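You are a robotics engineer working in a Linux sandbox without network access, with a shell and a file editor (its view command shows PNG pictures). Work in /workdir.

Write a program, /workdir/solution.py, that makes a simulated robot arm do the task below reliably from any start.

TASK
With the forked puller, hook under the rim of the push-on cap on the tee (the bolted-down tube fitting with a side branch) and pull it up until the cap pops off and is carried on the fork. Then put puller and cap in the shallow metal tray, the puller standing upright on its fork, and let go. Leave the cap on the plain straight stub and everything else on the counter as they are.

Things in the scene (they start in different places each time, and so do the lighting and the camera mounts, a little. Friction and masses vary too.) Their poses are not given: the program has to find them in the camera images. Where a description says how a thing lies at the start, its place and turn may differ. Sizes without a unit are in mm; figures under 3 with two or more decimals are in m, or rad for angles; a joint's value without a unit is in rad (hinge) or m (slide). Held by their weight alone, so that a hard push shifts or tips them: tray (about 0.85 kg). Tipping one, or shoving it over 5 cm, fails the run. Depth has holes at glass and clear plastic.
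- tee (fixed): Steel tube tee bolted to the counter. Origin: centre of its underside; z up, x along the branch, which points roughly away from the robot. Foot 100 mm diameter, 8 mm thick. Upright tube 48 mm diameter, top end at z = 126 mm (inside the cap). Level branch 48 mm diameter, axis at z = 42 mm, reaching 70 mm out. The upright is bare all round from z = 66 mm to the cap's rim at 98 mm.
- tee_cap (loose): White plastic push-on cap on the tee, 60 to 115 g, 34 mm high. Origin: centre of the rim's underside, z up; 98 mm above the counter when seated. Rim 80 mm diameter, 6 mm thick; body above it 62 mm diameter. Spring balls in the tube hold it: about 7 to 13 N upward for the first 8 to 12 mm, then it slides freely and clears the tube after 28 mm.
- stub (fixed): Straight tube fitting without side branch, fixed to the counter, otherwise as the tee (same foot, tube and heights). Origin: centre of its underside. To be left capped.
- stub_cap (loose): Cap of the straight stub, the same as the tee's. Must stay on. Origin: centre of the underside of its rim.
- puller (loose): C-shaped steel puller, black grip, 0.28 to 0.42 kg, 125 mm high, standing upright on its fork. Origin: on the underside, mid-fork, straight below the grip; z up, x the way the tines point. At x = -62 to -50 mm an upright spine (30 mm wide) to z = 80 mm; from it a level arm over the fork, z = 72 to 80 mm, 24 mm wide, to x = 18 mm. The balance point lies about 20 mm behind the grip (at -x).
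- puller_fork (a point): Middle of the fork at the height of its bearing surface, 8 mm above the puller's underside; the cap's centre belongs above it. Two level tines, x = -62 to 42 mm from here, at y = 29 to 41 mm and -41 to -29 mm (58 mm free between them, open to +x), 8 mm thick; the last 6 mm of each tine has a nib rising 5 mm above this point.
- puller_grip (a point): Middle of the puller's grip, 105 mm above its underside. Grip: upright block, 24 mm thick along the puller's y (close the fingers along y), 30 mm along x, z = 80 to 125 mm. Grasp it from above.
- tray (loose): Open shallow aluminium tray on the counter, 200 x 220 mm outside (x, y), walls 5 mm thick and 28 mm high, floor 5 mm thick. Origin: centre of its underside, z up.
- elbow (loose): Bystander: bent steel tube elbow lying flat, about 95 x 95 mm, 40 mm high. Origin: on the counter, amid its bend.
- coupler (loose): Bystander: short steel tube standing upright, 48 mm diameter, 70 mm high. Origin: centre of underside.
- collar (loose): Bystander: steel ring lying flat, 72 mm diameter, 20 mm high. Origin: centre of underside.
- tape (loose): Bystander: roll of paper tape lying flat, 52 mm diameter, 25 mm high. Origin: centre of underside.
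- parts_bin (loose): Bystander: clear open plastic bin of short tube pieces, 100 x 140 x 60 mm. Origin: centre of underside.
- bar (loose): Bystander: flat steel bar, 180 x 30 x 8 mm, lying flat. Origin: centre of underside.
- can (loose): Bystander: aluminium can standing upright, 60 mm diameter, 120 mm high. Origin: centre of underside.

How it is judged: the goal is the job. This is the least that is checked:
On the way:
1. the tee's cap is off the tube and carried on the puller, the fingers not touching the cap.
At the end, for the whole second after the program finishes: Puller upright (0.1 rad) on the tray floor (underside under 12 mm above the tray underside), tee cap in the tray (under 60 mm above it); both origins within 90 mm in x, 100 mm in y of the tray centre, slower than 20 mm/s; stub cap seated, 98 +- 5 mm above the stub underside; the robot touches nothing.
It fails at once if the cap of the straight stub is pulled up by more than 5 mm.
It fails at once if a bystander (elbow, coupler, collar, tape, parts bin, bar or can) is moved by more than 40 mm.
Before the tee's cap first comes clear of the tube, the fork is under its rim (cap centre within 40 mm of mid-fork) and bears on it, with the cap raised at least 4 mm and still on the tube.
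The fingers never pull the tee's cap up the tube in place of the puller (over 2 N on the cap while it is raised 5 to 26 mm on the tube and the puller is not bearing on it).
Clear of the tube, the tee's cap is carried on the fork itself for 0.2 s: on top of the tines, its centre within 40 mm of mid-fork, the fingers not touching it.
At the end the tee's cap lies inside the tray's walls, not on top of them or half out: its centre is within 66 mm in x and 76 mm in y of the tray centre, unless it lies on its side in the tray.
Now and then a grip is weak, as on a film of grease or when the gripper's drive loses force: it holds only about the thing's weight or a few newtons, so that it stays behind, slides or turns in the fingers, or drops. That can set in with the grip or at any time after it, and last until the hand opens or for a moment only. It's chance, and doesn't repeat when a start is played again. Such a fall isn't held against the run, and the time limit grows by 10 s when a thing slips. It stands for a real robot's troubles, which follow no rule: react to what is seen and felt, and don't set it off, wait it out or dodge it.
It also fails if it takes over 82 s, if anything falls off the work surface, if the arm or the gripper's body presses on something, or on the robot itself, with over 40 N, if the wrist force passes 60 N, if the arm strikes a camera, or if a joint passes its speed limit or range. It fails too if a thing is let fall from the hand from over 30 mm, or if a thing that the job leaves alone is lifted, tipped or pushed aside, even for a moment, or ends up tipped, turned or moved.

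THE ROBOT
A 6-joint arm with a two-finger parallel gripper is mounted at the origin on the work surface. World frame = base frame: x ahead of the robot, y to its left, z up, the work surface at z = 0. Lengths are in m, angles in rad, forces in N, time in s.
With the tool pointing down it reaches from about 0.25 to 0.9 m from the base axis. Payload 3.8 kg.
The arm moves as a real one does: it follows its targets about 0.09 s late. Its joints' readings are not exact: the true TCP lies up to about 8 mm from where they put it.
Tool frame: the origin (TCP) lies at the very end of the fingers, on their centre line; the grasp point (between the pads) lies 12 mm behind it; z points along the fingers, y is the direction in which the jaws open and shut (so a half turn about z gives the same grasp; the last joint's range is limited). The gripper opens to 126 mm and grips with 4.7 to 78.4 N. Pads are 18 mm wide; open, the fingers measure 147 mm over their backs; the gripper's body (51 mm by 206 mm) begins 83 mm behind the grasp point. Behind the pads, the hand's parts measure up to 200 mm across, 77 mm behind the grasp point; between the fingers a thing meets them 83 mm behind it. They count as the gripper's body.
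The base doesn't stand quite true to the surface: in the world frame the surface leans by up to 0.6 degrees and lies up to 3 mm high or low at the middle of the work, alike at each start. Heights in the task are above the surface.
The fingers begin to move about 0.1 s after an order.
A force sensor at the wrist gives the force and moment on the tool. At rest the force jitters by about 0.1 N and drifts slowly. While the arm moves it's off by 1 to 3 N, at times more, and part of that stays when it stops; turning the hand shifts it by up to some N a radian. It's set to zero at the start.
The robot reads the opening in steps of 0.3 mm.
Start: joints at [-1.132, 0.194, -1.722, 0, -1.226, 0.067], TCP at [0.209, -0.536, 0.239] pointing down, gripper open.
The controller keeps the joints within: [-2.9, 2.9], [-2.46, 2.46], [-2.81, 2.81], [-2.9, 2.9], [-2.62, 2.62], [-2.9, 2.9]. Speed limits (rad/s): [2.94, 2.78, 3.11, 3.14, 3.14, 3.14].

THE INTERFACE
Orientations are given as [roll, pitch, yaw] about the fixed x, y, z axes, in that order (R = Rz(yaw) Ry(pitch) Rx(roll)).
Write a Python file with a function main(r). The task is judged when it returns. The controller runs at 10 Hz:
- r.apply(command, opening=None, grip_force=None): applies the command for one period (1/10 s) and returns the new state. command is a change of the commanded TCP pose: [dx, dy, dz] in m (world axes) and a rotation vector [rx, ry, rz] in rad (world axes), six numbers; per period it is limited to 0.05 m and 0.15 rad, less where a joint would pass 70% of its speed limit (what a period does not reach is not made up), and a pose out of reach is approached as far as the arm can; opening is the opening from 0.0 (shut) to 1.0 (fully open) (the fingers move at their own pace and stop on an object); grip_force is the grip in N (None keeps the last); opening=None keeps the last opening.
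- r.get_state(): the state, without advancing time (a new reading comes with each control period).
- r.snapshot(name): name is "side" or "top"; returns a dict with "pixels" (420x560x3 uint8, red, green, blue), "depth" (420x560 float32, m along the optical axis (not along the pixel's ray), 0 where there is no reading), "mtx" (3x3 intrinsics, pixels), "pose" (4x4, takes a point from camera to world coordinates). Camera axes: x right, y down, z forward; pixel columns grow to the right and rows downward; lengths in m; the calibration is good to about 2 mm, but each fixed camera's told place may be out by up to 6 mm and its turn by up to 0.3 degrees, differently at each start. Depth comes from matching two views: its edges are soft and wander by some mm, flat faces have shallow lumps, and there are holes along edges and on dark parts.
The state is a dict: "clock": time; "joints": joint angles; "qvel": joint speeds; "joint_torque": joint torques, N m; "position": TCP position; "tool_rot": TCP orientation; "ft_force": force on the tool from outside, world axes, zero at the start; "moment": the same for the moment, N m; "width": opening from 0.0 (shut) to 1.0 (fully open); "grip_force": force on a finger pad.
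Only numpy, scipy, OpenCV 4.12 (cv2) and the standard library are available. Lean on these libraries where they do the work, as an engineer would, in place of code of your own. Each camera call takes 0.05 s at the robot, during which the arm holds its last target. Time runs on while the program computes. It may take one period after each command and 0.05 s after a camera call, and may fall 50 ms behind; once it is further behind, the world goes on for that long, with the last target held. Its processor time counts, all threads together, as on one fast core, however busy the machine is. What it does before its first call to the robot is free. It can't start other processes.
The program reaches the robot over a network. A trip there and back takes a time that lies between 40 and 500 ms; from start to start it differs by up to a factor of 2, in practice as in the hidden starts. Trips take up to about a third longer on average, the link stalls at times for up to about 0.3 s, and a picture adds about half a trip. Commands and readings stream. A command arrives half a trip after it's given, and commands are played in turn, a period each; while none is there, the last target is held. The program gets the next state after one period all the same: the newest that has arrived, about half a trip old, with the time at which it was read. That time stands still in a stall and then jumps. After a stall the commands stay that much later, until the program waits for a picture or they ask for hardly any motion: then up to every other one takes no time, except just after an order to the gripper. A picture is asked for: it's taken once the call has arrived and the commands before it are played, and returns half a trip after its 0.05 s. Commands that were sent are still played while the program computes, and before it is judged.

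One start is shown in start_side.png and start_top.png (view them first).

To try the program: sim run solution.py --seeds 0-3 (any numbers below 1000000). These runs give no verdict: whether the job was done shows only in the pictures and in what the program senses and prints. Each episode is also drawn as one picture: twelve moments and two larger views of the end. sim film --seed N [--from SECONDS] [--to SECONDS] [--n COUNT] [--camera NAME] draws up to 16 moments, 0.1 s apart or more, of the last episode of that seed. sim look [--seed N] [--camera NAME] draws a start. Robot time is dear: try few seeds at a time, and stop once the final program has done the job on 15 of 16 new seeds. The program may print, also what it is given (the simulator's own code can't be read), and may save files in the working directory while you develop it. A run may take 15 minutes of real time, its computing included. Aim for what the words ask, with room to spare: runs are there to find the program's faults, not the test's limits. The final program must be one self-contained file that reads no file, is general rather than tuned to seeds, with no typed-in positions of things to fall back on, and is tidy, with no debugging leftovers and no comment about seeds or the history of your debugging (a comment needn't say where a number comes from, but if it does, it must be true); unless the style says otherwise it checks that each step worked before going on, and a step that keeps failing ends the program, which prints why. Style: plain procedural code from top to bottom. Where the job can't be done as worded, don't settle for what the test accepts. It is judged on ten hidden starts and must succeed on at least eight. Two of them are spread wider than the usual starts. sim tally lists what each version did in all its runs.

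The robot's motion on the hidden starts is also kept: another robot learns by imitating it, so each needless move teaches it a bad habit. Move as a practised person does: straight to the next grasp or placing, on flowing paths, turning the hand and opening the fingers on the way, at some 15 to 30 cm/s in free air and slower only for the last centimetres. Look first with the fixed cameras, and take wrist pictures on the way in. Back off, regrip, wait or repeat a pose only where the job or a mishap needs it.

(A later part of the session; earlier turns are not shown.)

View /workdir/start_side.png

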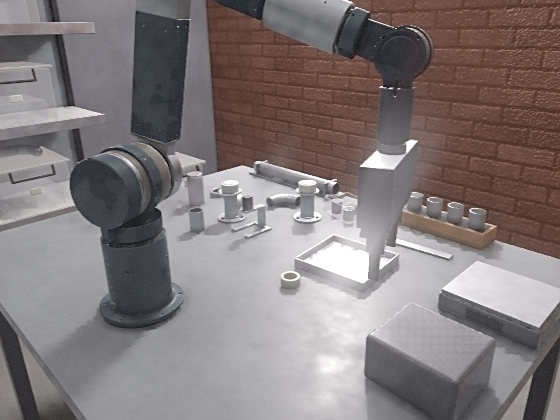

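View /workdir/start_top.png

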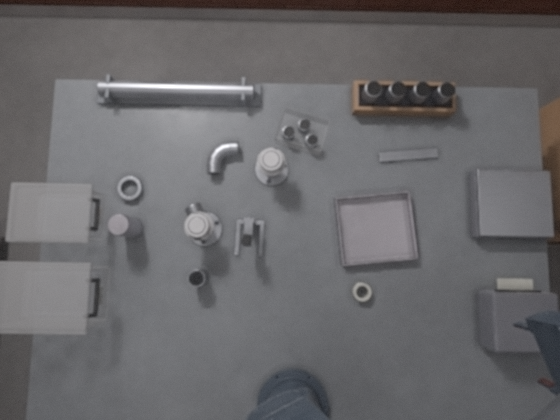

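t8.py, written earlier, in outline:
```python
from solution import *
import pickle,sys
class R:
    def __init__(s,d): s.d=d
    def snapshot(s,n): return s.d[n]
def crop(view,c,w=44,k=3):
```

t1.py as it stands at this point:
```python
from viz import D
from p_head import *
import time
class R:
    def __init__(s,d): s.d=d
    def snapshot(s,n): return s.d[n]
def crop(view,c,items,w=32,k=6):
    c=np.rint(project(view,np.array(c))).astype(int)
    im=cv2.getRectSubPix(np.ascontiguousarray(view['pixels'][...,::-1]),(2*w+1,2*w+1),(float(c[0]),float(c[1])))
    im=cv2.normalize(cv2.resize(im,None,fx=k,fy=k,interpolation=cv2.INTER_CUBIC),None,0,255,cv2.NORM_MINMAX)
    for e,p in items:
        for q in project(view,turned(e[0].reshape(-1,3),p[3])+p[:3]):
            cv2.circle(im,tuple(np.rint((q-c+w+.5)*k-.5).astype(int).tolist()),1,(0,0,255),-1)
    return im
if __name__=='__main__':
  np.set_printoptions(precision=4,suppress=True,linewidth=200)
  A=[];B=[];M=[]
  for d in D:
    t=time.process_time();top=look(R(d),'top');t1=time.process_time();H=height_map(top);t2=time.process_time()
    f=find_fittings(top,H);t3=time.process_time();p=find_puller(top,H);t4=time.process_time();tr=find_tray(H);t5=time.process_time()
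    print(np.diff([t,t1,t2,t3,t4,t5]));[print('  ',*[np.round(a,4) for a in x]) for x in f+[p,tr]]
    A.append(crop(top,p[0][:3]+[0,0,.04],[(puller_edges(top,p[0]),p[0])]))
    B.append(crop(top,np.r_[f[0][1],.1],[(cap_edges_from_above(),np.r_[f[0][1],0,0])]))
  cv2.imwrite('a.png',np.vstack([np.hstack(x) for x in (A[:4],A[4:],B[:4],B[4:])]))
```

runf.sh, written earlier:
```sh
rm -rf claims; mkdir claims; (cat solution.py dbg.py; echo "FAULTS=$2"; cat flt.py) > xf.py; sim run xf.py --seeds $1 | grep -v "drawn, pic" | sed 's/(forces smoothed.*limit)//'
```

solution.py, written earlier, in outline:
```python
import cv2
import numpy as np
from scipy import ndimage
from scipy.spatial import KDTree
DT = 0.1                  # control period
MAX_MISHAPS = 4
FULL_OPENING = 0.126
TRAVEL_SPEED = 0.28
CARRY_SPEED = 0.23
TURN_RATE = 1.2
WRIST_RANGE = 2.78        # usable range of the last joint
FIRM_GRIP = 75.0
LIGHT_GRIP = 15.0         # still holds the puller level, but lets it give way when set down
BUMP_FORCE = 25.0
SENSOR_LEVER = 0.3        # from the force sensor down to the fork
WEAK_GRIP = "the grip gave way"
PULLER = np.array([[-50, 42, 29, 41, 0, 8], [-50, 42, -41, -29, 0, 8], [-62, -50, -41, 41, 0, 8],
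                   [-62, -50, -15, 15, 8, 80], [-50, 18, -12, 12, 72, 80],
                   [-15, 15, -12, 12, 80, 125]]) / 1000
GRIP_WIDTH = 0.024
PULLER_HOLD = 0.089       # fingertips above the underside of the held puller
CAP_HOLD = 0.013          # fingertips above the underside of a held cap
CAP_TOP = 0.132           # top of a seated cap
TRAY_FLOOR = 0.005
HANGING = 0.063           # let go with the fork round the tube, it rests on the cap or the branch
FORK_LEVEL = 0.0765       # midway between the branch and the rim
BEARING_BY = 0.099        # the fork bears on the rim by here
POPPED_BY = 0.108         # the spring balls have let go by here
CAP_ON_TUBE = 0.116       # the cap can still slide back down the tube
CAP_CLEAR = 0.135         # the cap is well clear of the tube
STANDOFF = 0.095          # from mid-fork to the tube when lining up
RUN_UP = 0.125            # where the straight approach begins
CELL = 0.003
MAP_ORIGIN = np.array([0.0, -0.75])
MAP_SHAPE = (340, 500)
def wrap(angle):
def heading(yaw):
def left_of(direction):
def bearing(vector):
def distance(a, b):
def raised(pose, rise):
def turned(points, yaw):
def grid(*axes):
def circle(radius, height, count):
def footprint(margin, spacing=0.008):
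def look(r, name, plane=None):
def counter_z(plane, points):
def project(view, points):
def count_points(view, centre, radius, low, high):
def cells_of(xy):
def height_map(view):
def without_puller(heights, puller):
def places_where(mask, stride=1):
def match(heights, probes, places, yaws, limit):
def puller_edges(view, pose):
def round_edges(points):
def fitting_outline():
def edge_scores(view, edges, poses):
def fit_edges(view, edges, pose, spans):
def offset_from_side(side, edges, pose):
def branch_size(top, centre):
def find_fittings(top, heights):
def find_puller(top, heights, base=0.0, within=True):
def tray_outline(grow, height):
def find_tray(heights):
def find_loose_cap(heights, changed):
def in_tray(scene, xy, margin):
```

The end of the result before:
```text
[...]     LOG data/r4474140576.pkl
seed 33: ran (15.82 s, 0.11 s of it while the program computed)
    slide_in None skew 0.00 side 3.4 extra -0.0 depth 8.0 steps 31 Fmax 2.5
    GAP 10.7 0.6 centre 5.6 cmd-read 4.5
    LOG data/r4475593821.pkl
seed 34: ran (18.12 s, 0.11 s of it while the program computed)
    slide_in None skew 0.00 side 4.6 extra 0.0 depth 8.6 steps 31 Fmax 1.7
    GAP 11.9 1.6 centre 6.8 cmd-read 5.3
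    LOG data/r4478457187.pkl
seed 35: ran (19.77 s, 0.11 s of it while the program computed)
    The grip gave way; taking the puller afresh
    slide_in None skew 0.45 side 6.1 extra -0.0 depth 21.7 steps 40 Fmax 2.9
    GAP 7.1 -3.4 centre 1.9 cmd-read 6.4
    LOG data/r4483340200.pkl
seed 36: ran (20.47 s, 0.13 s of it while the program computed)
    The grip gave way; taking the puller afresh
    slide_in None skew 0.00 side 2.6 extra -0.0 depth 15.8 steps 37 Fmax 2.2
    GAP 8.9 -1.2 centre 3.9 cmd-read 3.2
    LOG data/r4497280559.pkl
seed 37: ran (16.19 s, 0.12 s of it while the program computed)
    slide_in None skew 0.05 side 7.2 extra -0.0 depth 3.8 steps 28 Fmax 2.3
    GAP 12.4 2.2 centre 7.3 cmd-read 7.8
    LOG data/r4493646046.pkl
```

```bash
cd /workdir; cat > t13.py <<'E'
from t8 import *
import solution
from t1 import crop as cr
T={4459188061:-.1,4460219679:4.7,4459893753:5.6,4458796689:10.3,4474140576:2.4,4475593821:5.6,4478457187:6.8,4483340200:1.9,4497280559:3.9,4493646046:7.3}
ims=[]
for f,t in T.items():
    log,pics,sc=load(f);S=look(R({'side':pics[1][3]}),'side');n,i,s,v=pics[-1];V=look(R({n:v}),n,sc['side_plane'])
    yaw=s['tool_rot'][2];b=bearing(sc['tee']-sc['side_eye']);yaw=b+wrap(2*(yaw-b))/2;l=left_of(heading(yaw))
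    p=np.r_[s['position'][:2],FORK_LEVEL+sc['side_offset'][2],yaw];e=puller_edges(V,p);o=offset_from_side(V,e,p)
    est=(sc['tee']+sc['side_offset'][:2]-p[:2]-o[:2])@l*1e3
    print(f,'true %.1f est %.1f err %.1f'%(t,est,t-est),np.round([sc['side_offset'][2]*1e3,o[2]*1e3],1))
    tp=np.r_[sc['tee'],0,b]+sc['side_offset'];E=fitting_outline()
    ims.append(np.vstack([cr(S,np.r_[sc['tee'],.07],[(E,tp)],w=29,k=6),cr(V,p[:3]+[0,0,.04],[(e,p+o)],w=29,k=6)]))
cv2.imwrite('a.png',np.vstack([np.hstack(ims[:5]),np.hstack(ims[5:])]))
E
python3 t13.py
```

View /workdir/a.png

```text
4459188061 true -0.1 est -2.0 err 1.9 [-2.3  2. ]
4460219679 true 4.7 est 3.3 err 1.4 [-3.  -0.7]
4459893753 true 5.6 est 1.5 err 4.1 [ 5.3 -2.6]
4458796689 true 10.3 est 8.4 err 1.9 [-1. -2.]
4474140576 true 2.4 est 1.0 err 1.4 [-5.7  2.3]
4475593821 true 5.6 est 3.4 err 2.2 [-3.3  4.4]
4478457187 true 6.8 est 2.7 err 4.1 [ 4.  10.3]
4483340200 true 1.9 est 5.6 err -3.7 [ 2.6 -7.3]
4497280559 true 3.9 est 2.6 err 1.3 [-1.  -2.7]
4493646046 true 7.3 est 7.2 err 0.1 [ 2.3 -1.7]
```

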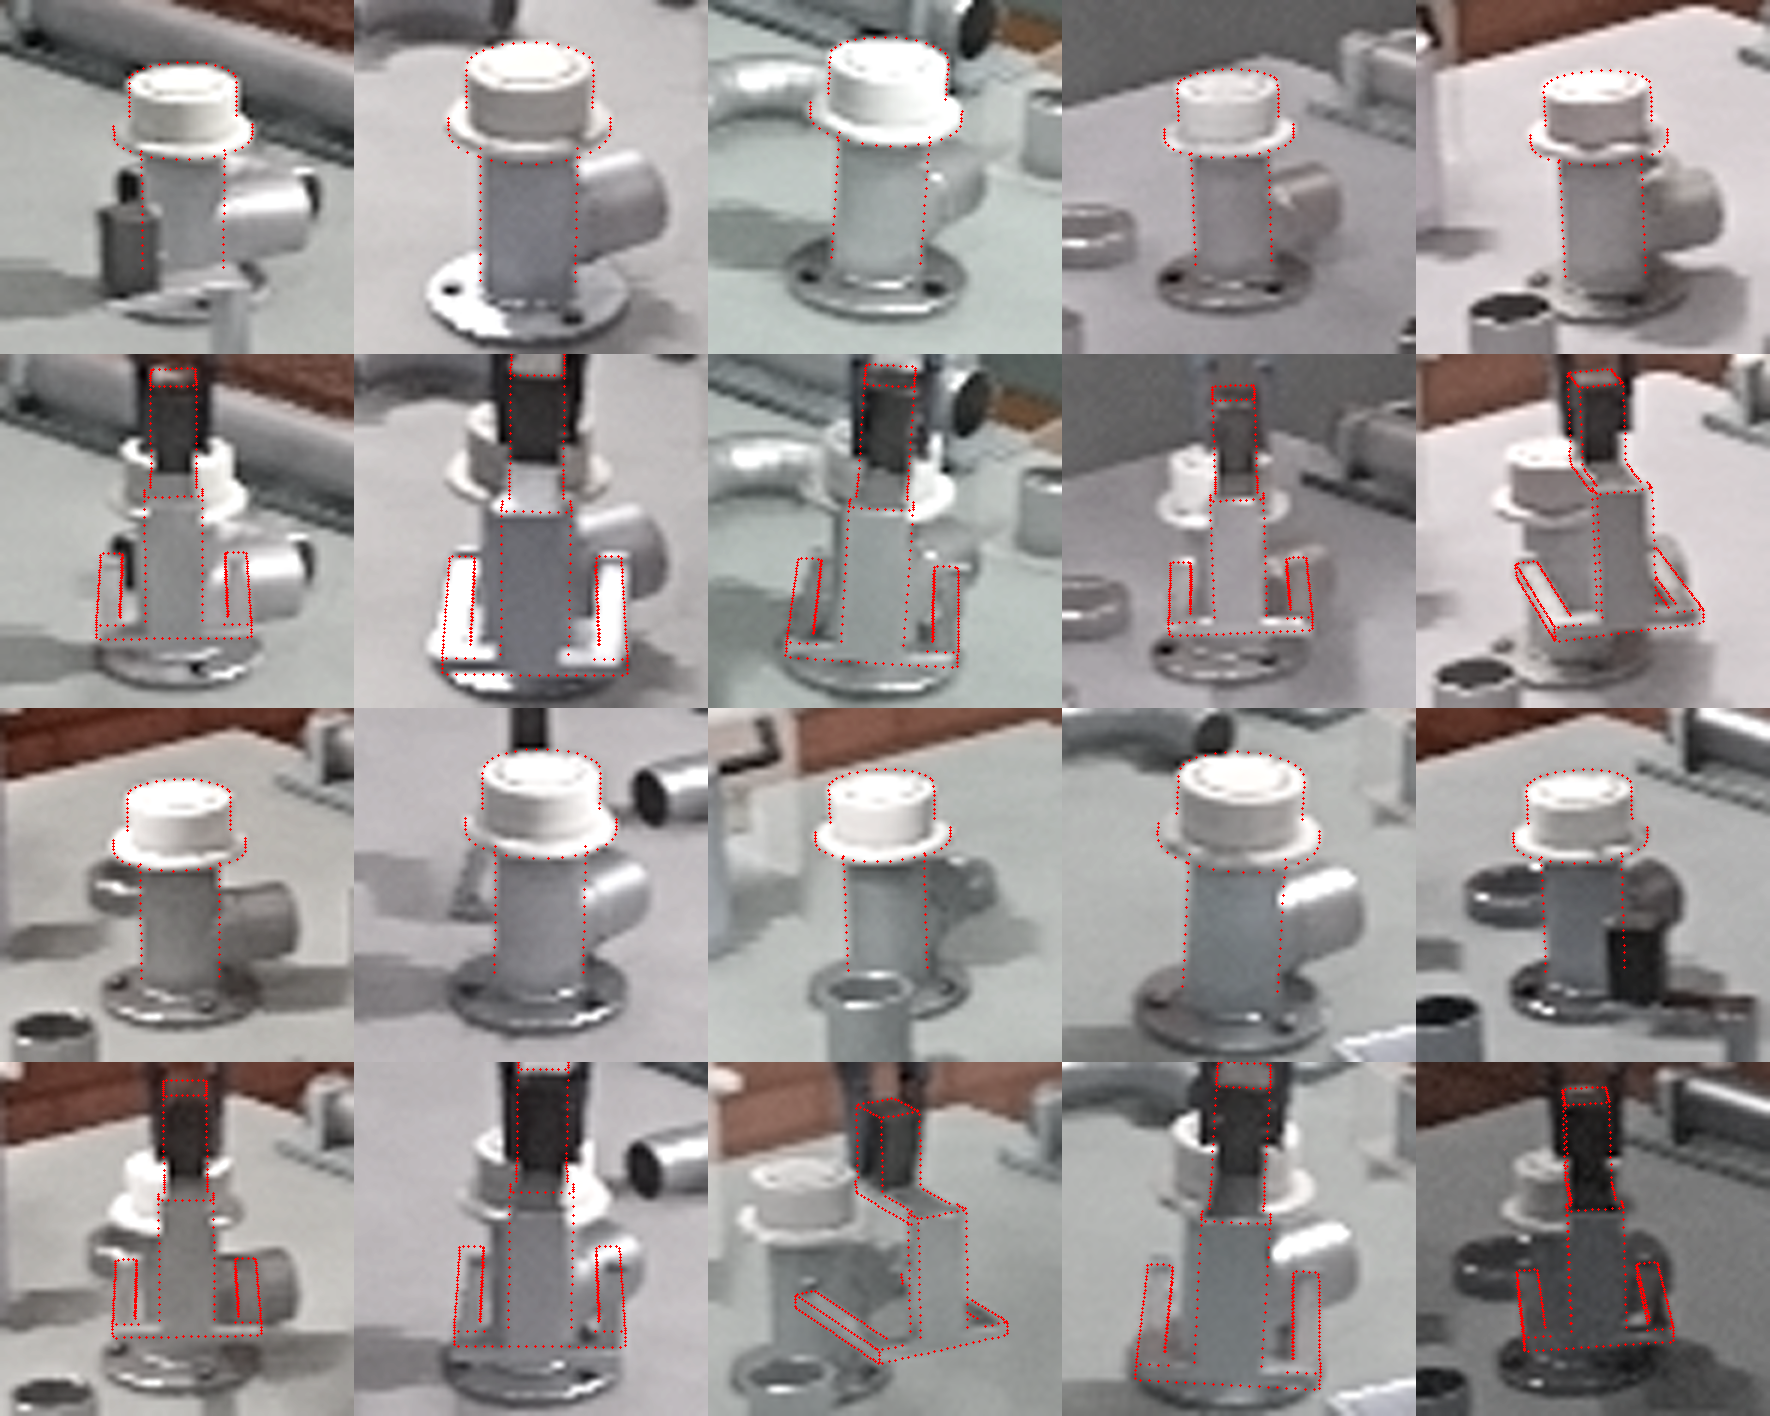

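```bash
cd /workdir; cat > t14.py <<'E'
from t8 import *
import solution
np.set_printoptions(precision=1,suppress=True,linewidth=200)
T={4459188061:-.1,4460219679:4.7,4459893753:5.6,4458796689:10.3,4474140576:2.4,4475593821:5.6,4478457187:6.8,4483340200:1.9,4497280559:3.9,4493646046:7.3}
P0=solution.PULLER.copy()
FING=np.array([[-9,9,12.2,19,92,130],[-9,9,-19,-12.2,92,130]])/1000
BODY=np.array([[-25.5,25.5,-103,103,186,286]])/1000
A=[]
for f,t in T.items():
    log,pics,sc=load(f);S=look(R({'side':pics[1][3]}),'side');n,i,s,v=pics[-1];V=look(R({n:v}),n,sc['side_plane'])
    yaw=s['tool_rot'][2];b=bearing(sc['tee']-sc['side_eye']);yaw=b+wrap(2*(yaw-b))/2;l=left_of(heading(yaw))
    p=np.r_[s['position'][:2],FORK_LEVEL+sc['side_offset'][2],yaw];E=fitting_outline();tp=np.r_[sc['tee'],0,b]
    ts=[offset_from_side(S,e,tp) for e in (E,(E[0][32:],E[1][32:]))]
    os_=[]
    for M in (P0,BODY,np.vstack([P0,BODY]),np.vstack([P0,BODY,FING])):
        solution.PULLER=M;os_.append(offset_from_side(V,puller_edges(V,p),p))
    solution.PULLER=P0
    A.append([t-(sc['tee']+a[:2]-p[:2]-o[:2])@l*1e3 for a in ts for o in os_]);print(np.array(A[-1]),round(yaw-b,2),round(s['tool_rot'][2],1),np.array([o[2]*1e3 for o in os_]))
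print(np.mean(A,0),np.std(A,0))
E
python3 t14.py
```

```text
[ 1.9 -1.4  1.9  2.5  1.9 -1.4  1.9  2.5] -0.0 -2.4 [ 2.  -2.3  2.3  2.3]
[1.4 1.4 1.4 1.4 0.8 0.8 0.8 0.8] 0.0 0.7 [-0.7  1.   0.3  0.4]
[4.1 2.1 3.5 3.5 4.1 2.1 3.5 3.5] 0.0 0.7 [-2.6 -3.7 -3.3 -3.3]
[ 1.9  0.1  1.3  0.7  1.3 -0.5  0.7  0.1] -0.0 0.9 [-2.   2.7  2.   2. ]
[ 1.4  2.8  3.4  3.4 -0.3  1.   1.6  1.6] 0.2 -2.0 [2.3 9.3 9.3 9. ]
[2.2 2.8 2.2 2.2 1.  1.6 1.  1. ] -0.0 0.9 [4.4 1.6 1.7 1.7]
[4.1 4.1 4.7 4.7 3.5 3.5 4.1 4.1] 0.0 0.8 [10.3 -3.  -3.  -3. ]
[-3.7 -1.9 -1.9 -1.9 -4.3 -2.5 -2.5 -2.5] 0.45 1.4 [-7.3 -1.7 -4.  -4.6]
[1.3 0.7 1.3 1.3 1.3 0.7 1.3 1.3] 0.0 -2.4 [-2.7  3.3  3.3  3. ]
[0.1 0.7 0.7 0.7 0.1 0.7 0.7 0.7] 0.05 -2.2 [-1.7  1.3  0.6  0. ]
[1.5 1.1 1.9 1.9 0.9 0.6 1.3 1.3] [2.1 1.8 1.7 1.8 2.2 1.6 1.7 1.8]
```

```bash
cd /workdir; bash runf.sh 28-33 "[('off','x',.017),('off','x',.0045),('off','x',-.013),('grease','slide_in',3),('grease','pull',1),('weak','slide_in',25)]"; sed -n '/^# ---* moving/,$p' solution.py; awk 'length>120' solution.py
```

```text
seed 28: ran (19.96 s, 0.12 s of it while the program computed)
  peaks : {'wrist_N': 33.3, 'joint_speed': 0.39}
  printed:
    FAULT ('off', 'x', -0.013)
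    slide_in None skew 0.00 side -15.0 extra 12.7 depth 14.0 steps 45 Fmax 11.7
    Done: puller and cap are in the tray
    LOG data/r4566378631.pkl
seed 29: ran (19.37 s, 0.12 s of it while the program computed)
  peaks : {'wrist_N': 28.2, 'joint_speed': 0.25}
  printed:
    FAULT ('off', 'x', 0.017)
    slide_in None skew 0.00 side 20.4 extra -12.6 depth 15.0 steps 43 Fmax 8.4
    Done: puller and cap are in the tray
    LOG data/r4566749150.pkl
seed 30: ran (18.61 s, 0.12 s of it while the program computed)
  peaks : {'wrist_N': 9.37, 'joint_speed': 0.36}
  printed:
    FAULT ('grease', 'slide_in', 3)
    inject at 8.4 [ 0.5409 -0.0957  0.1625]
    slide_in None skew 0.00 side 3.2 extra -0.0 depth 9.6 steps 32 Fmax 2.2
    Done: puller and cap are in the tray
    LOG data/r4566746752.pkl
seed 31: ran (25.62 s, 0.18 s of it while the program computed)
  peaks : {'wrist_N': 28.94, 'joint_speed': 0.31}
  printed:
    FAULT ('off', 'x', 0.0045)
    Mishap: the grip gave way
    slide_in None skew 0.00 side 13.3 extra 0.0 depth 14.7 steps 35 Fmax 3.0
    Done: puller and cap are in the tray
    LOG data/r4586954558.pkl
seed 32: ran (17.94 s, 0.11 s of it while the program computed)
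  peaks : {'wrist_N': 10.1, 'joint_speed': 0.45}
  printed:
    FAULT ('grease', 'pull', 1)
    slide_in None skew 0.20 side 0.8 extra 0.0 depth 7.3 steps 30 Fmax 1.1
    inject at 9.875 [0.5131 0.3235 0.1666]
    Done: puller and cap are in the tray
    LOG data/r4582882840.pkl
seed 33: ran (21.96 s, 0.11 s of it while the program computed)
  peaks : {'wrist_N': 30.44, 'joint_speed': 0.35}
  printed:
    FAULT ('weak', 'slide_in', 25)
    inject at 8.8833 [0.5398 0.3151 0.1611]
    slide_in the grip gave way skew 0.00 side 3.4 extra -0.0 depth 2.6 steps 27 Fmax 1.2
    The grip gave way; taking the puller afresh
    slide_in None skew 0.00 side 0.0 extra 0.0 depth 8.5 steps 10 Fmax 2.4
    Done: puller and cap are in the tray
    LOG data/r4589164379.pkl
6 run
# ------------------------------------------------------------------ moving

def hand_pose(arm):
    """The pose of the fingertips as last read."""
    position = arm["state"]["position"]
    return np.r_[position[:2], position[2] - counter_z(arm["plane"], position), arm["target"][3]]


def step(r, arm, target, opening=None, force=None):
    """Command one period's move to the target pose."""
    change = target - arm["target"]
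    rise = change[2] + change[:2] @ arm["plane"][:2]
    state = r.apply(np.r_[change[:2], rise, 0, 0, change[3]], None if opening is None else opening / FULL_OPENING, force)
    arm.update(target=target, velocity=change / DT, fresh=state["clock"] > arm["state"]["clock"], state=state)
    arm["weak_readings"] = arm["weak_readings"] + arm["fresh"] if state["grip_force"] < FIRM_GRIP / 2 else 0
    return state


def finger_gap(arm):
    return arm["state"]["width"] * FULL_OPENING


def route(arm, legs):
    """One target per period along legs (pose, speed), with eased ends and rounded corners."""
    window = np.hanning(7)[1:-1]
    lead = len(window) // 2 * DT
    times, poses = [-2 * lead, 0.0], [arm["target"] - arm["velocity"] * lead, arm["target"] + arm["velocity"] * lead]
    for pose, speed in legs:
        change = pose - poses[-1]
        times.append(times[-1] + max(np.linalg.norm(change[:3]) / speed, abs(change[3]) / TURN_RATE, 1e-3))
        poses.append(pose)
    clock = np.arange(DT - 2 * lead, times[-1] + 2 * lead + DT, DT)
    return np.stack([np.convolve(np.interp(clock, times, column), window / window.sum(), "valid")
                     for column in np.array(poses).T], 1)


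def check_hand(r, arm, firm=False):
    """Stop if the load is gone, the hand has run into something, or a grip that must be firm has weakened."""
    if arm["held"] and finger_gap(arm) < arm["held"] / 2:
        arm["held"] = 0.0
        trouble = "the load slipped out of the fingers"
    elif np.linalg.norm(arm["state"]["ft_force"]) > BUMP_FORCE:
        step(r, arm, hand_pose(arm))
        trouble = "the hand ran into something"
    elif firm and arm["weak_readings"] >= 2:
        trouble = WEAK_GRIP
    else:
        return None
    arm["velocity"] = np.zeros(4)
    return trouble


def move(r, arm, legs, opening=None, firm=False):
    for target in route(arm, legs):
        step(r, arm, target, opening)
        if trouble := check_hand(r, arm, firm):
            return trouble
    arm["velocity"] = np.zeros(4)
    return None


def wrist_angle(xy, yaw):
    """The last joint's angle for a tool yaw at a place; the arm's plane passes 39 mm beside the base axis."""
    return bearing(xy) + 0.039 / np.linalg.norm(xy[:2]) - yaw


def reachable_yaw(xy, yaw):
    """The nearest tool yaw that the wrist has range for."""
    angle = wrist_angle(xy, yaw)
    return yaw + angle - np.clip(angle, -WRIST_RANGE, WRIST_RANGE)


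def carry_legs(arm, scene, goal):
    """Legs that take the held puller straight to above the goal, arching over what is in the way."""
    start = arm["target"]
    shares = np.linspace(0, 1, 40)
    poses = start + shares[:, None] * (goal - start)
    swept = turned(footprint(0.02), poses[:, 3] - arm["twist"]) + poses[:, None, :2]
    tops = scene["obstacles"][cells_of(swept)].max(1)
    tops = np.minimum(tops + np.minimum(tops, 0.03), np.maximum(tops, CAP_TOP))    # thin walls read too low
    lowest = np.minimum(FORK_LEVEL, 0.052 + 0.5 * distance(start, goal) * np.minimum(shares, 1 - shares))
    poses[:, 2] = np.maximum(tops + 0.02, lowest) + PULLER_HOLD
    poses[0, 2] = max(poses[0, 2], start[2] + 0.2 * arm["velocity"][2])
    poses[-1, 2] = max(poses[-1, 2], goal[2])
    corners = [0]
    while (i := corners[-1]) < len(poses) - 1:
        slopes = (poses[i + 1:, 2] - poses[i, 2]) / (shares[i + 1:] - shares[i])
        corners.append(i + 1 + np.flatnonzero(slopes > slopes.max() - 1e-6)[-1])
    return [(poses[0], 0.15)] + [(poses[i], CARRY_SPEED) for i in corners[1:]]


def open_fingers(r, arm, opening):
    """Open at the place where the hand really is, which also takes off any pressure."""
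    target = hand_pose(arm)
    arm["held"] = 0.0
    for _ in range(15):
        step(r, arm, target, opening)
        if finger_gap(arm) > opening - 0.015:
            break
    arm["velocity"] = np.zeros(4)


def close_fingers(r, arm, narrowest, widest, force):
    arm["tare"], touching = arm["state"]["ft_force"][2], 0
    for _ in range(20):
        squeeze = step(r, arm, arm["target"], 0.0, force)["grip_force"]
        touching += squeeze > 1.0
        if squeeze > 0.8 * force or touching > 3 or finger_gap(arm) < 0.005:
            break
    if not narrowest < finger_gap(arm) < widest:
        open_fingers(r, arm, widest + 0.04)
        return "the fingers missed their hold"
    arm["held"] = finger_gap(arm)
    return None


def reach(r, arm, pose, opening):
    """Come in over everything on the counter and straight down to the pose."""
    start = arm["target"]
    above = np.r_[pose[:2], max(0.17, pose[2] + 0.075), pose[3]]
    legs = [(np.r_[start[:2], above[2], start[3]], 0.2)] if start[2] < above[2] else []
    return move(r, arm, legs + [(above, TRAVEL_SPEED), (pose, 0.16)], opening)


def set_down(r, arm, legs, rest):
    """Follow the legs, lower the load until it touches near the hand pose rest, and let go."""
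    opening = min(arm["held"] + 0.042, FULL_OPENING)
    start = legs[-1][0] if legs else arm["target"]
    legs = legs + [(raised(rest, min(rise, start[2] - rest[2])), speed)
                   for rise, speed in ((0.03, 0.15), (0.008, 0.06), (-0.008, 0.02))]
    for target in route(arm, legs):
        low = distance(target, rest) < 0.01 and target[2] < rest[2] + 0.03
        state = step(r, arm, target, force=LIGHT_GRIP if low else None)
        if low and state["ft_force"][2] > arm["tare"] + 2.0:
            break
        if trouble := check_hand(r, arm):
            return trouble
    open_fingers(r, arm, opening)
    return None


def clear_view(r, arm):
    """Take the empty hand out from under the top camera."""
    start = arm["target"]
    xy = 0.33 * heading(0.9 if start[1] > 0.1 else -0.9)
    height = max(start[2], 0.24)
    return move(r, arm, [(np.r_[start[:2], max(start[2], min(start[2] + 0.09, height), 0.17), start[3]], 0.2),
                         (np.r_[xy, height, reachable_yaw(xy, start[3])], TRAVEL_SPEED)])


# ------------------------------------------------------------------ the job

def plan_turns(arm, scene):
    """Tool yaws for grasping the puller and for hooking the cap.

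    The fork goes in along the side camera's line of sight, where that camera best shows how it
    lines up, or as near to it as neighbours and the wrist's range allow.
    """
    puller, tee = scene["puller"], scene["tee"]
    lane = footprint(0.02) - [RUN_UP, 0]
    travel = distance(arm["target"], puller) / TRAVEL_SPEED
    options = []
    for skew in np.linspace(-1.6, 1.6, 65):
        approach = bearing(tee - scene["side_eye"]) + skew
        blocked = (scene["obstacles"][cells_of(turned(lane[lane[:, 0] < -0.075], approach) + tee)] > 0.028).sum()
        for grasp in puller[3] + np.pi * np.arange(-2, 3):
            for hook in grasp + wrap(approach - puller[3]) + 2 * np.pi * np.arange(-1, 2):
                if max(abs(wrist_angle(puller, grasp)), abs(wrist_angle(tee, hook)),
                       abs(wrist_angle(tee - RUN_UP * heading(approach), hook))) < WRIST_RANGE:
                    seconds = max(abs(grasp - arm["target"][3]) / TURN_RATE, travel) + abs(hook - grasp) / TURN_RATE
                    options.append((seconds + 6 * abs(skew) + 20 * (blocked > 0) + blocked, grasp, hook))
    return min(options)[1:]


def nearest_grasp(arm, pose):
    """Of the tool yaws that grasp a thing alike, the one that takes least turning."""
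    yaws = [yaw for yaw in pose[3] + np.pi * np.arange(-3, 4) if abs(wrist_angle(pose, yaw)) < WRIST_RANGE - 0.5]
    return min(yaws, key=lambda yaw: abs(yaw - arm["target"][3]))


def close_on_puller(r, arm):
    return close_fingers(r, arm, GRIP_WIDTH - 0.003, GRIP_WIDTH + 0.003, FIRM_GRIP)


def take_puller(r, arm, puller, yaw):
    arm["twist"] = yaw - puller[3]
    hold = np.r_[puller[:2], puller[2] + PULLER_HOLD, yaw]
    return reach(r, arm, hold, GRIP_WIDTH + 0.045) or close_on_puller(r, arm)


def fork_direction(arm):
    return heading(arm["target"][3] - arm["twist"])


def back_out(r, arm, scene):
    """Draw the fork straight back if it is under the rim of either fitting."""
    ahead = fork_direction(arm)
    for centre in (scene["tee"], scene["stub"]):
        offset = centre - arm["target"][:2]
        if distance(centre, arm["target"]) < STANDOFF - 0.005 and offset @ ahead > -0.04:
            height = max(arm["target"][2], PULLER_HOLD + 0.014)
            goal = np.r_[arm["target"][:2] - (STANDOFF + 0.01 - offset @ ahead) * ahead, height, arm["target"][3]]
            return move(r, arm, [(np.r_[arm["target"][:2], goal[2:]], 0.06), (goal, 0.08)])
    return None


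def bring_to_tee(r, arm, scene, yaw):
    """Carry the puller to just before the tee, fork towards the tube."""
    ahead = heading(yaw - arm["twist"])
    run_up, standoff = (np.r_[scene["tee"] - gap * ahead, FORK_LEVEL + PULLER_HOLD, yaw] for gap in (RUN_UP, STANDOFF))
    return move(r, arm, carry_legs(arm, scene, run_up) + [(run_up, 0.15), (standoff, 0.1)], firm=True)


def sideways_error(r, arm, scene):
    """How far the fork must go to its left to be in line with the tube; zero if the side camera can't tell."""
    step(r, arm, arm["target"])
    side = look(r, "side", scene["side_plane"])
    step(r, arm, arm["target"])
    if scene["side_offset"] is None:
        return 0.0
    fork = np.r_[arm["target"][:2], FORK_LEVEL + scene["side_offset"][2], arm["target"][3] - arm["twist"]]
    offset = offset_from_side(side, puller_edges(side, fork), fork)
    return 0.0 if offset is None else (scene["side_offset"] - offset)[:2] @ left_of(fork_direction(arm))


def fork_load(arm):
    """The level forces on the fork, backwards and to its left, and the twist; taken from the moment, which drifts less."""
    ahead = fork_direction(arm)
    moment = arm["state"]["moment"] - arm["free_moment"]
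    return moment[:2] @ left_of(ahead) / SENSOR_LEVER, moment[:2] @ ahead / SENSOR_LEVER, moment[2]


def slide_in(r, arm, scene, sideways):
    """Slide the fork round the tube until its spine touches the rim, giving way sideways to the tube."""
    ahead = fork_direction(arm)
    arm["free_moment"] = arm["state"]["moment"]
    snags = 0
    for count in range(120):
        depth = (hand_pose(arm)[:2] - scene["tee"]) @ ahead
        aim = (arm["target"][:2] - scene["tee"]) @ ahead
        push, nudge, twist = fork_load(arm)
        speed = np.interp(aim, [-0.075, -0.06, -0.018, -0.004], [0.07, 0.045, 0.045, 0.015])
        forward = speed * DT * min(1, (count + 1) / 3)
        if not arm["fresh"]:
            forward = 0.0
        elif depth > -0.018 and push > max(0.8, 1.2 * abs(nudge)):
            return None
        elif push > 1.5:
            snags += 1
            forward = np.clip(depth - aim, -0.004, 0.0)
            sideways += 0.0017 * np.sign(nudge if depth > -0.03 else twist)
        elif abs(nudge) > 1.2:
            sideways += 0.0008 * np.sign(nudge)
        if snags > 14 or depth > 0.045:
            break
        shift = np.clip(sideways, -0.003, 0.003)
        sideways -= shift
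        step(r, arm, arm["target"] + np.r_[forward * ahead + shift * left_of(ahead), 0, 0])
        if trouble := check_hand(r, arm, firm=True):
            return trouble
    arm["velocity"] = np.zeros(4)
    return "the fork did not seat round the tube"


def pull(r, arm, scene):
    """Ease off the rim to centre the cap, and pull up until it has popped and is clear of the tube."""
    ahead = fork_direction(arm)
    back = (arm["target"] - hand_pose(arm))[:2] @ ahead + 0.007
    unloaded = arm["state"]["ft_force"][2]
    scene["pulls"] += 1
    peak, popped, speed = 0.0, False, 0.0
    while (aim := arm["target"][2] - PULLER_HOLD) < CAP_CLEAR:
        if trouble := check_hand(r, arm, firm=aim < CAP_ON_TUBE):
            return trouble
        height = hand_pose(arm)[2] - PULLER_HOLD
        load = unloaded - arm["state"]["ft_force"][2]
        peak = max(peak, load)
        popped = popped or (peak > 4.5 and load < 0.55 * peak)
        overdue = (height > BEARING_BY and peak < 3.0) or (height > POPPED_BY and not popped and load < 6.5)
        # A cap that was tugged before may already be past the spring balls, so then no pop is required.
        if overdue and scene["pulls"] == 1:
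            arm["velocity"] = np.zeros(4)
            return WEAK_GRIP
        speed = min(speed + 0.025, 0.12 if popped or overdue else 0.03)
        ease = min(0.6 * back, 0.005)
        back -= ease
        nudge = fork_load(arm)[1]
        shift = 0.0007 * np.sign(nudge) if arm["fresh"] and abs(nudge) > 2.5 else 0.0
        step(r, arm, arm["target"] + np.r_[shift * left_of(ahead) - ease * ahead, speed * DT, 0])
    return None


def regrip(r, arm, hold):
    """Let the slipping puller rest where the hand pose hold would take it, and take it afresh."""
    print("The grip gave way; taking the puller afresh")
    if arm["held"] and arm["target"][2] > hold[2] + 0.02:
        set_down(r, arm, [(raised(hold, 0.02), 0.07)], hold)
    elif arm["held"]:
        move(r, arm, [(hold, 0.08)])
    open_fingers(r, arm, GRIP_WIDTH + 0.045)
    return move(r, arm, [(hold, 0.12)]) or close_on_puller(r, arm)


def hook_from_counter(r, arm, scene):
    """Take the standing puller and seat its fork round the tee's tube."""
    grasp_yaw, hook_yaw = plan_turns(arm, scene)
    if trouble := take_puller(r, arm, scene["puller"], grasp_yaw):
        return trouble
    hold = arm["target"]
    trouble = back_out(r, arm, scene) or bring_to_tee(r, arm, scene, hook_yaw)
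    if trouble == WEAK_GRIP and np.linalg.norm((arm["target"] - hold)[:3]) < 0.035:
        trouble = regrip(r, arm, hold) or bring_to_tee(r, arm, scene, hook_yaw)
    return trouble or slide_in(r, arm, scene, sideways_error(r, arm, scene))


def hook_from_hanging(r, arm, scene):
    """Lift the puller that was taken hanging on the tee to its level, and seat its fork."""
    level = np.r_[arm["target"][:2] - 0.006 * fork_direction(arm), FORK_LEVEL + PULLER_HOLD, arm["target"][3]]
    if trouble := move(r, arm, [(level, 0.05)], firm=True):
        return trouble
    for _ in range(3):
        step(r, arm, level)
    return slide_in(r, arm, scene, 0.0)


def pull_off_cap(r, arm, scene):
    """Take the puller, hook it under the tee's cap and pull the cap clear of the tube."""
    puller = scene["puller"]
    if puller[2] == HANGING:
        trouble = take_puller(r, arm, puller, nearest_grasp(arm, puller)) or hook_from_hanging(r, arm, scene)
    else:
        trouble = hook_from_counter(r, arm, scene)
    trouble = trouble or pull(r, arm, scene)
    if trouble == WEAK_GRIP and (arm["target"][:2] - scene["tee"]) @ fork_direction(arm) > -0.012 \
            and distance(arm["target"], scene["tee"]) < 0.04:
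        hold = np.r_[arm["target"][:2], HANGING + PULLER_HOLD, arm["target"][3]]
        trouble = regrip(r, arm, hold) or hook_from_hanging(r, arm, scene) or pull(r, arm, scene)
    return trouble


def put_puller(r, arm, scene, place, yaw):
    """Stand the held puller with the middle of its outline on the place, and lift the hand away."""
    yaw = reachable_yaw(place, yaw)
    rest = np.r_[place[:2] + 0.01 * heading(yaw - arm["twist"]), place[2] + PULLER_HOLD, yaw]
    return set_down(r, arm, carry_legs(arm, scene, rest), rest)


def put_in_tray(r, arm, scene):
    """Stand the puller with the cap on its fork in the tray, and see that both are there."""
    tray = scene["tray"]
    askew = wrap(arm["target"][3] - arm["twist"] - bearing(tray[:2] - scene["side_eye"]))
    turn = 0.0 if abs(askew) > 0.75 else np.copysign(0.75, askew) - askew    # so that the spine doesn't hide the cap
    trouble = put_puller(r, arm, scene, tray, arm["target"][3] + turn)
    if trouble := trouble or move(r, arm, [(raised(arm["target"], 0.075), 0.2)]):
        return trouble
    side = look(r, "side", scene["side_plane"])
    if count_points(side, tray, 0.05, 0.1, 0.14) < 20:
        return "the puller is not seen upright in the tray"
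    if count_points(side, arm["target"], 0.035, 0.03, 0.055) < 55:
        return "the cap is not seen on the fork"
    return None


def put_puller_aside(r, arm, scene):
    """Stand a badly held puller on the nearest free patch of counter."""
    if (trouble := back_out(r, arm, scene)) and not arm["held"]:
        return trouble
    clearance = ndimage.distance_transform_edt(cv2.GaussianBlur(scene["obstacles"], (0, 0), 1.2) < 0.009) * CELL
    places = places_where(clearance > 0.1, 2)
    places = places[(places[:, 0] > 0.3) & (places[:, 0] < 0.7) & (np.abs(places[:, 1]) < 0.4)]
    place = min(places, key=lambda xy: distance(xy, arm["target"]), default=scene["tray"][:2])
    return put_puller(r, arm, scene, np.r_[place, 0], arm["target"][3])


def gather(r, arm, scene):
    """Put a cap that came off the fork and the puller into the tray, one on each side."""
    tray, cap, puller = scene["tray"], scene["cap"], scene["puller"]
    sides = [tray + np.r_[0.05 * sign * heading(tray[3] + np.pi / 2), 0, 0] for sign in (1, -1)]
    cap_side, puller_side = sorted(sides, key=lambda side: distance(side, cap) if cap[2] else -distance(side, puller))
    if distance(cap, cap_side) > 0.02 and distance(puller, cap_side) > 0.09:
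        jaws = grid([-0.015, 0, 0.015], [-0.07, -0.06, -0.05, 0.05, 0.06, 0.07])
        yaws = np.linspace(-np.pi / 2, np.pi / 2, 24)
        others = scene["obstacles"].copy()
        others[cells_of(turned(footprint(0.005, CELL / 2), puller[3]) + puller[:2])] = 0.125
        yaw = yaws[others[cells_of(turned(jaws, yaws) + cap[:2])].sum(1).argmin()]
        hold = np.r_[cap[:2], cap[2] + CAP_HOLD, nearest_grasp(arm, np.r_[cap[:3], yaw])]
        if trouble := reach(r, arm, hold, 0.11) or close_fingers(r, arm, 0.055, 0.085, 40.0):
            return trouble
        rest = np.r_[cap_side[:2], TRAY_FLOOR + CAP_HOLD, nearest_grasp(arm, cap_side + [0, 0, 0, np.pi / 2])]
        legs = [(np.r_[pose[:2], 0.175, pose[3]], CARRY_SPEED) for pose in (hold, rest)]
        return set_down(r, arm, legs, rest)
    return (take_puller(r, arm, puller, nearest_grasp(arm, puller)) or back_out(r, arm, scene)
            or put_puller(r, arm, scene, puller_side, nearest_grasp(arm, tray)))


def main(r):
    scene = first_look(r) or first_look(r)
    if scene is None:
        print("Stopped: the scene was not recognised")
        return
    arm = {"state": r.get_state(), "plane": (scene["top_plane"] + scene["side_plane"]) / 2,
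           "velocity": np.zeros(4), "held": 0.0, "tare": 0.0, "twist": 0.0, "fresh": True, "weak_readings": 0}
    arm["target"] = np.r_[0, 0, 0, arm["state"]["tool_rot"][2]]
    arm["target"] = hand_pose(arm)

    for _ in range(MAX_MISHAPS + 1):
        if scene["cap_is"] == "loose":
            trouble = gather(r, arm, scene)
        else:
            if scene["cap_is"] == "on tee":
                trouble = pull_off_cap(r, arm, scene)
            else:
                trouble = take_puller(r, arm, scene["puller"], nearest_grasp(arm, scene["puller"])) or back_out(r, arm, scene)
            trouble = trouble or put_in_tray(r, arm, scene)
            if not trouble:
                print("Done: puller and cap are in the tray")
                return

        if trouble:
            print("Mishap:", trouble)
        if 0 < arm["held"] < 2 * GRIP_WIDTH:
            put_puller_aside(r, arm, scene)
        if arm["held"]:
            print("Stopped: can't put the load down")
            return
        if trouble := clear_view(r, arm) or look_again(r, scene):
            print("Stopped:", trouble)
            return
        if scene["cap_is"] != "on tee" and in_tray(scene, scene["cap"], 0.032) and in_tray(scene, scene["puller"], 0.04):
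            print("Done: puller and cap are in the tray")
            return
    print("Stopped: too many mishaps")
    return grid(np.arange(-0.062 - margin, 0.043 + margin, spacing), np.arange(-0.041 - margin, 0.042 + margin, spacing))
    state = r.apply(np.r_[change[:2], rise, 0, 0, change[3]], None if opening is None else opening / FULL_OPENING, force)
    """The level forces on the fork, backwards and to its left, and the twist; taken from the moment, which drifts less."""
                trouble = take_puller(r, arm, scene["puller"], nearest_grasp(arm, scene["puller"])) or back_out(r, arm, scene)
        if scene["cap_is"] != "on tee" and in_tray(scene, scene["cap"], 0.032) and in_tray(scene, scene["puller"], 0.04):
```

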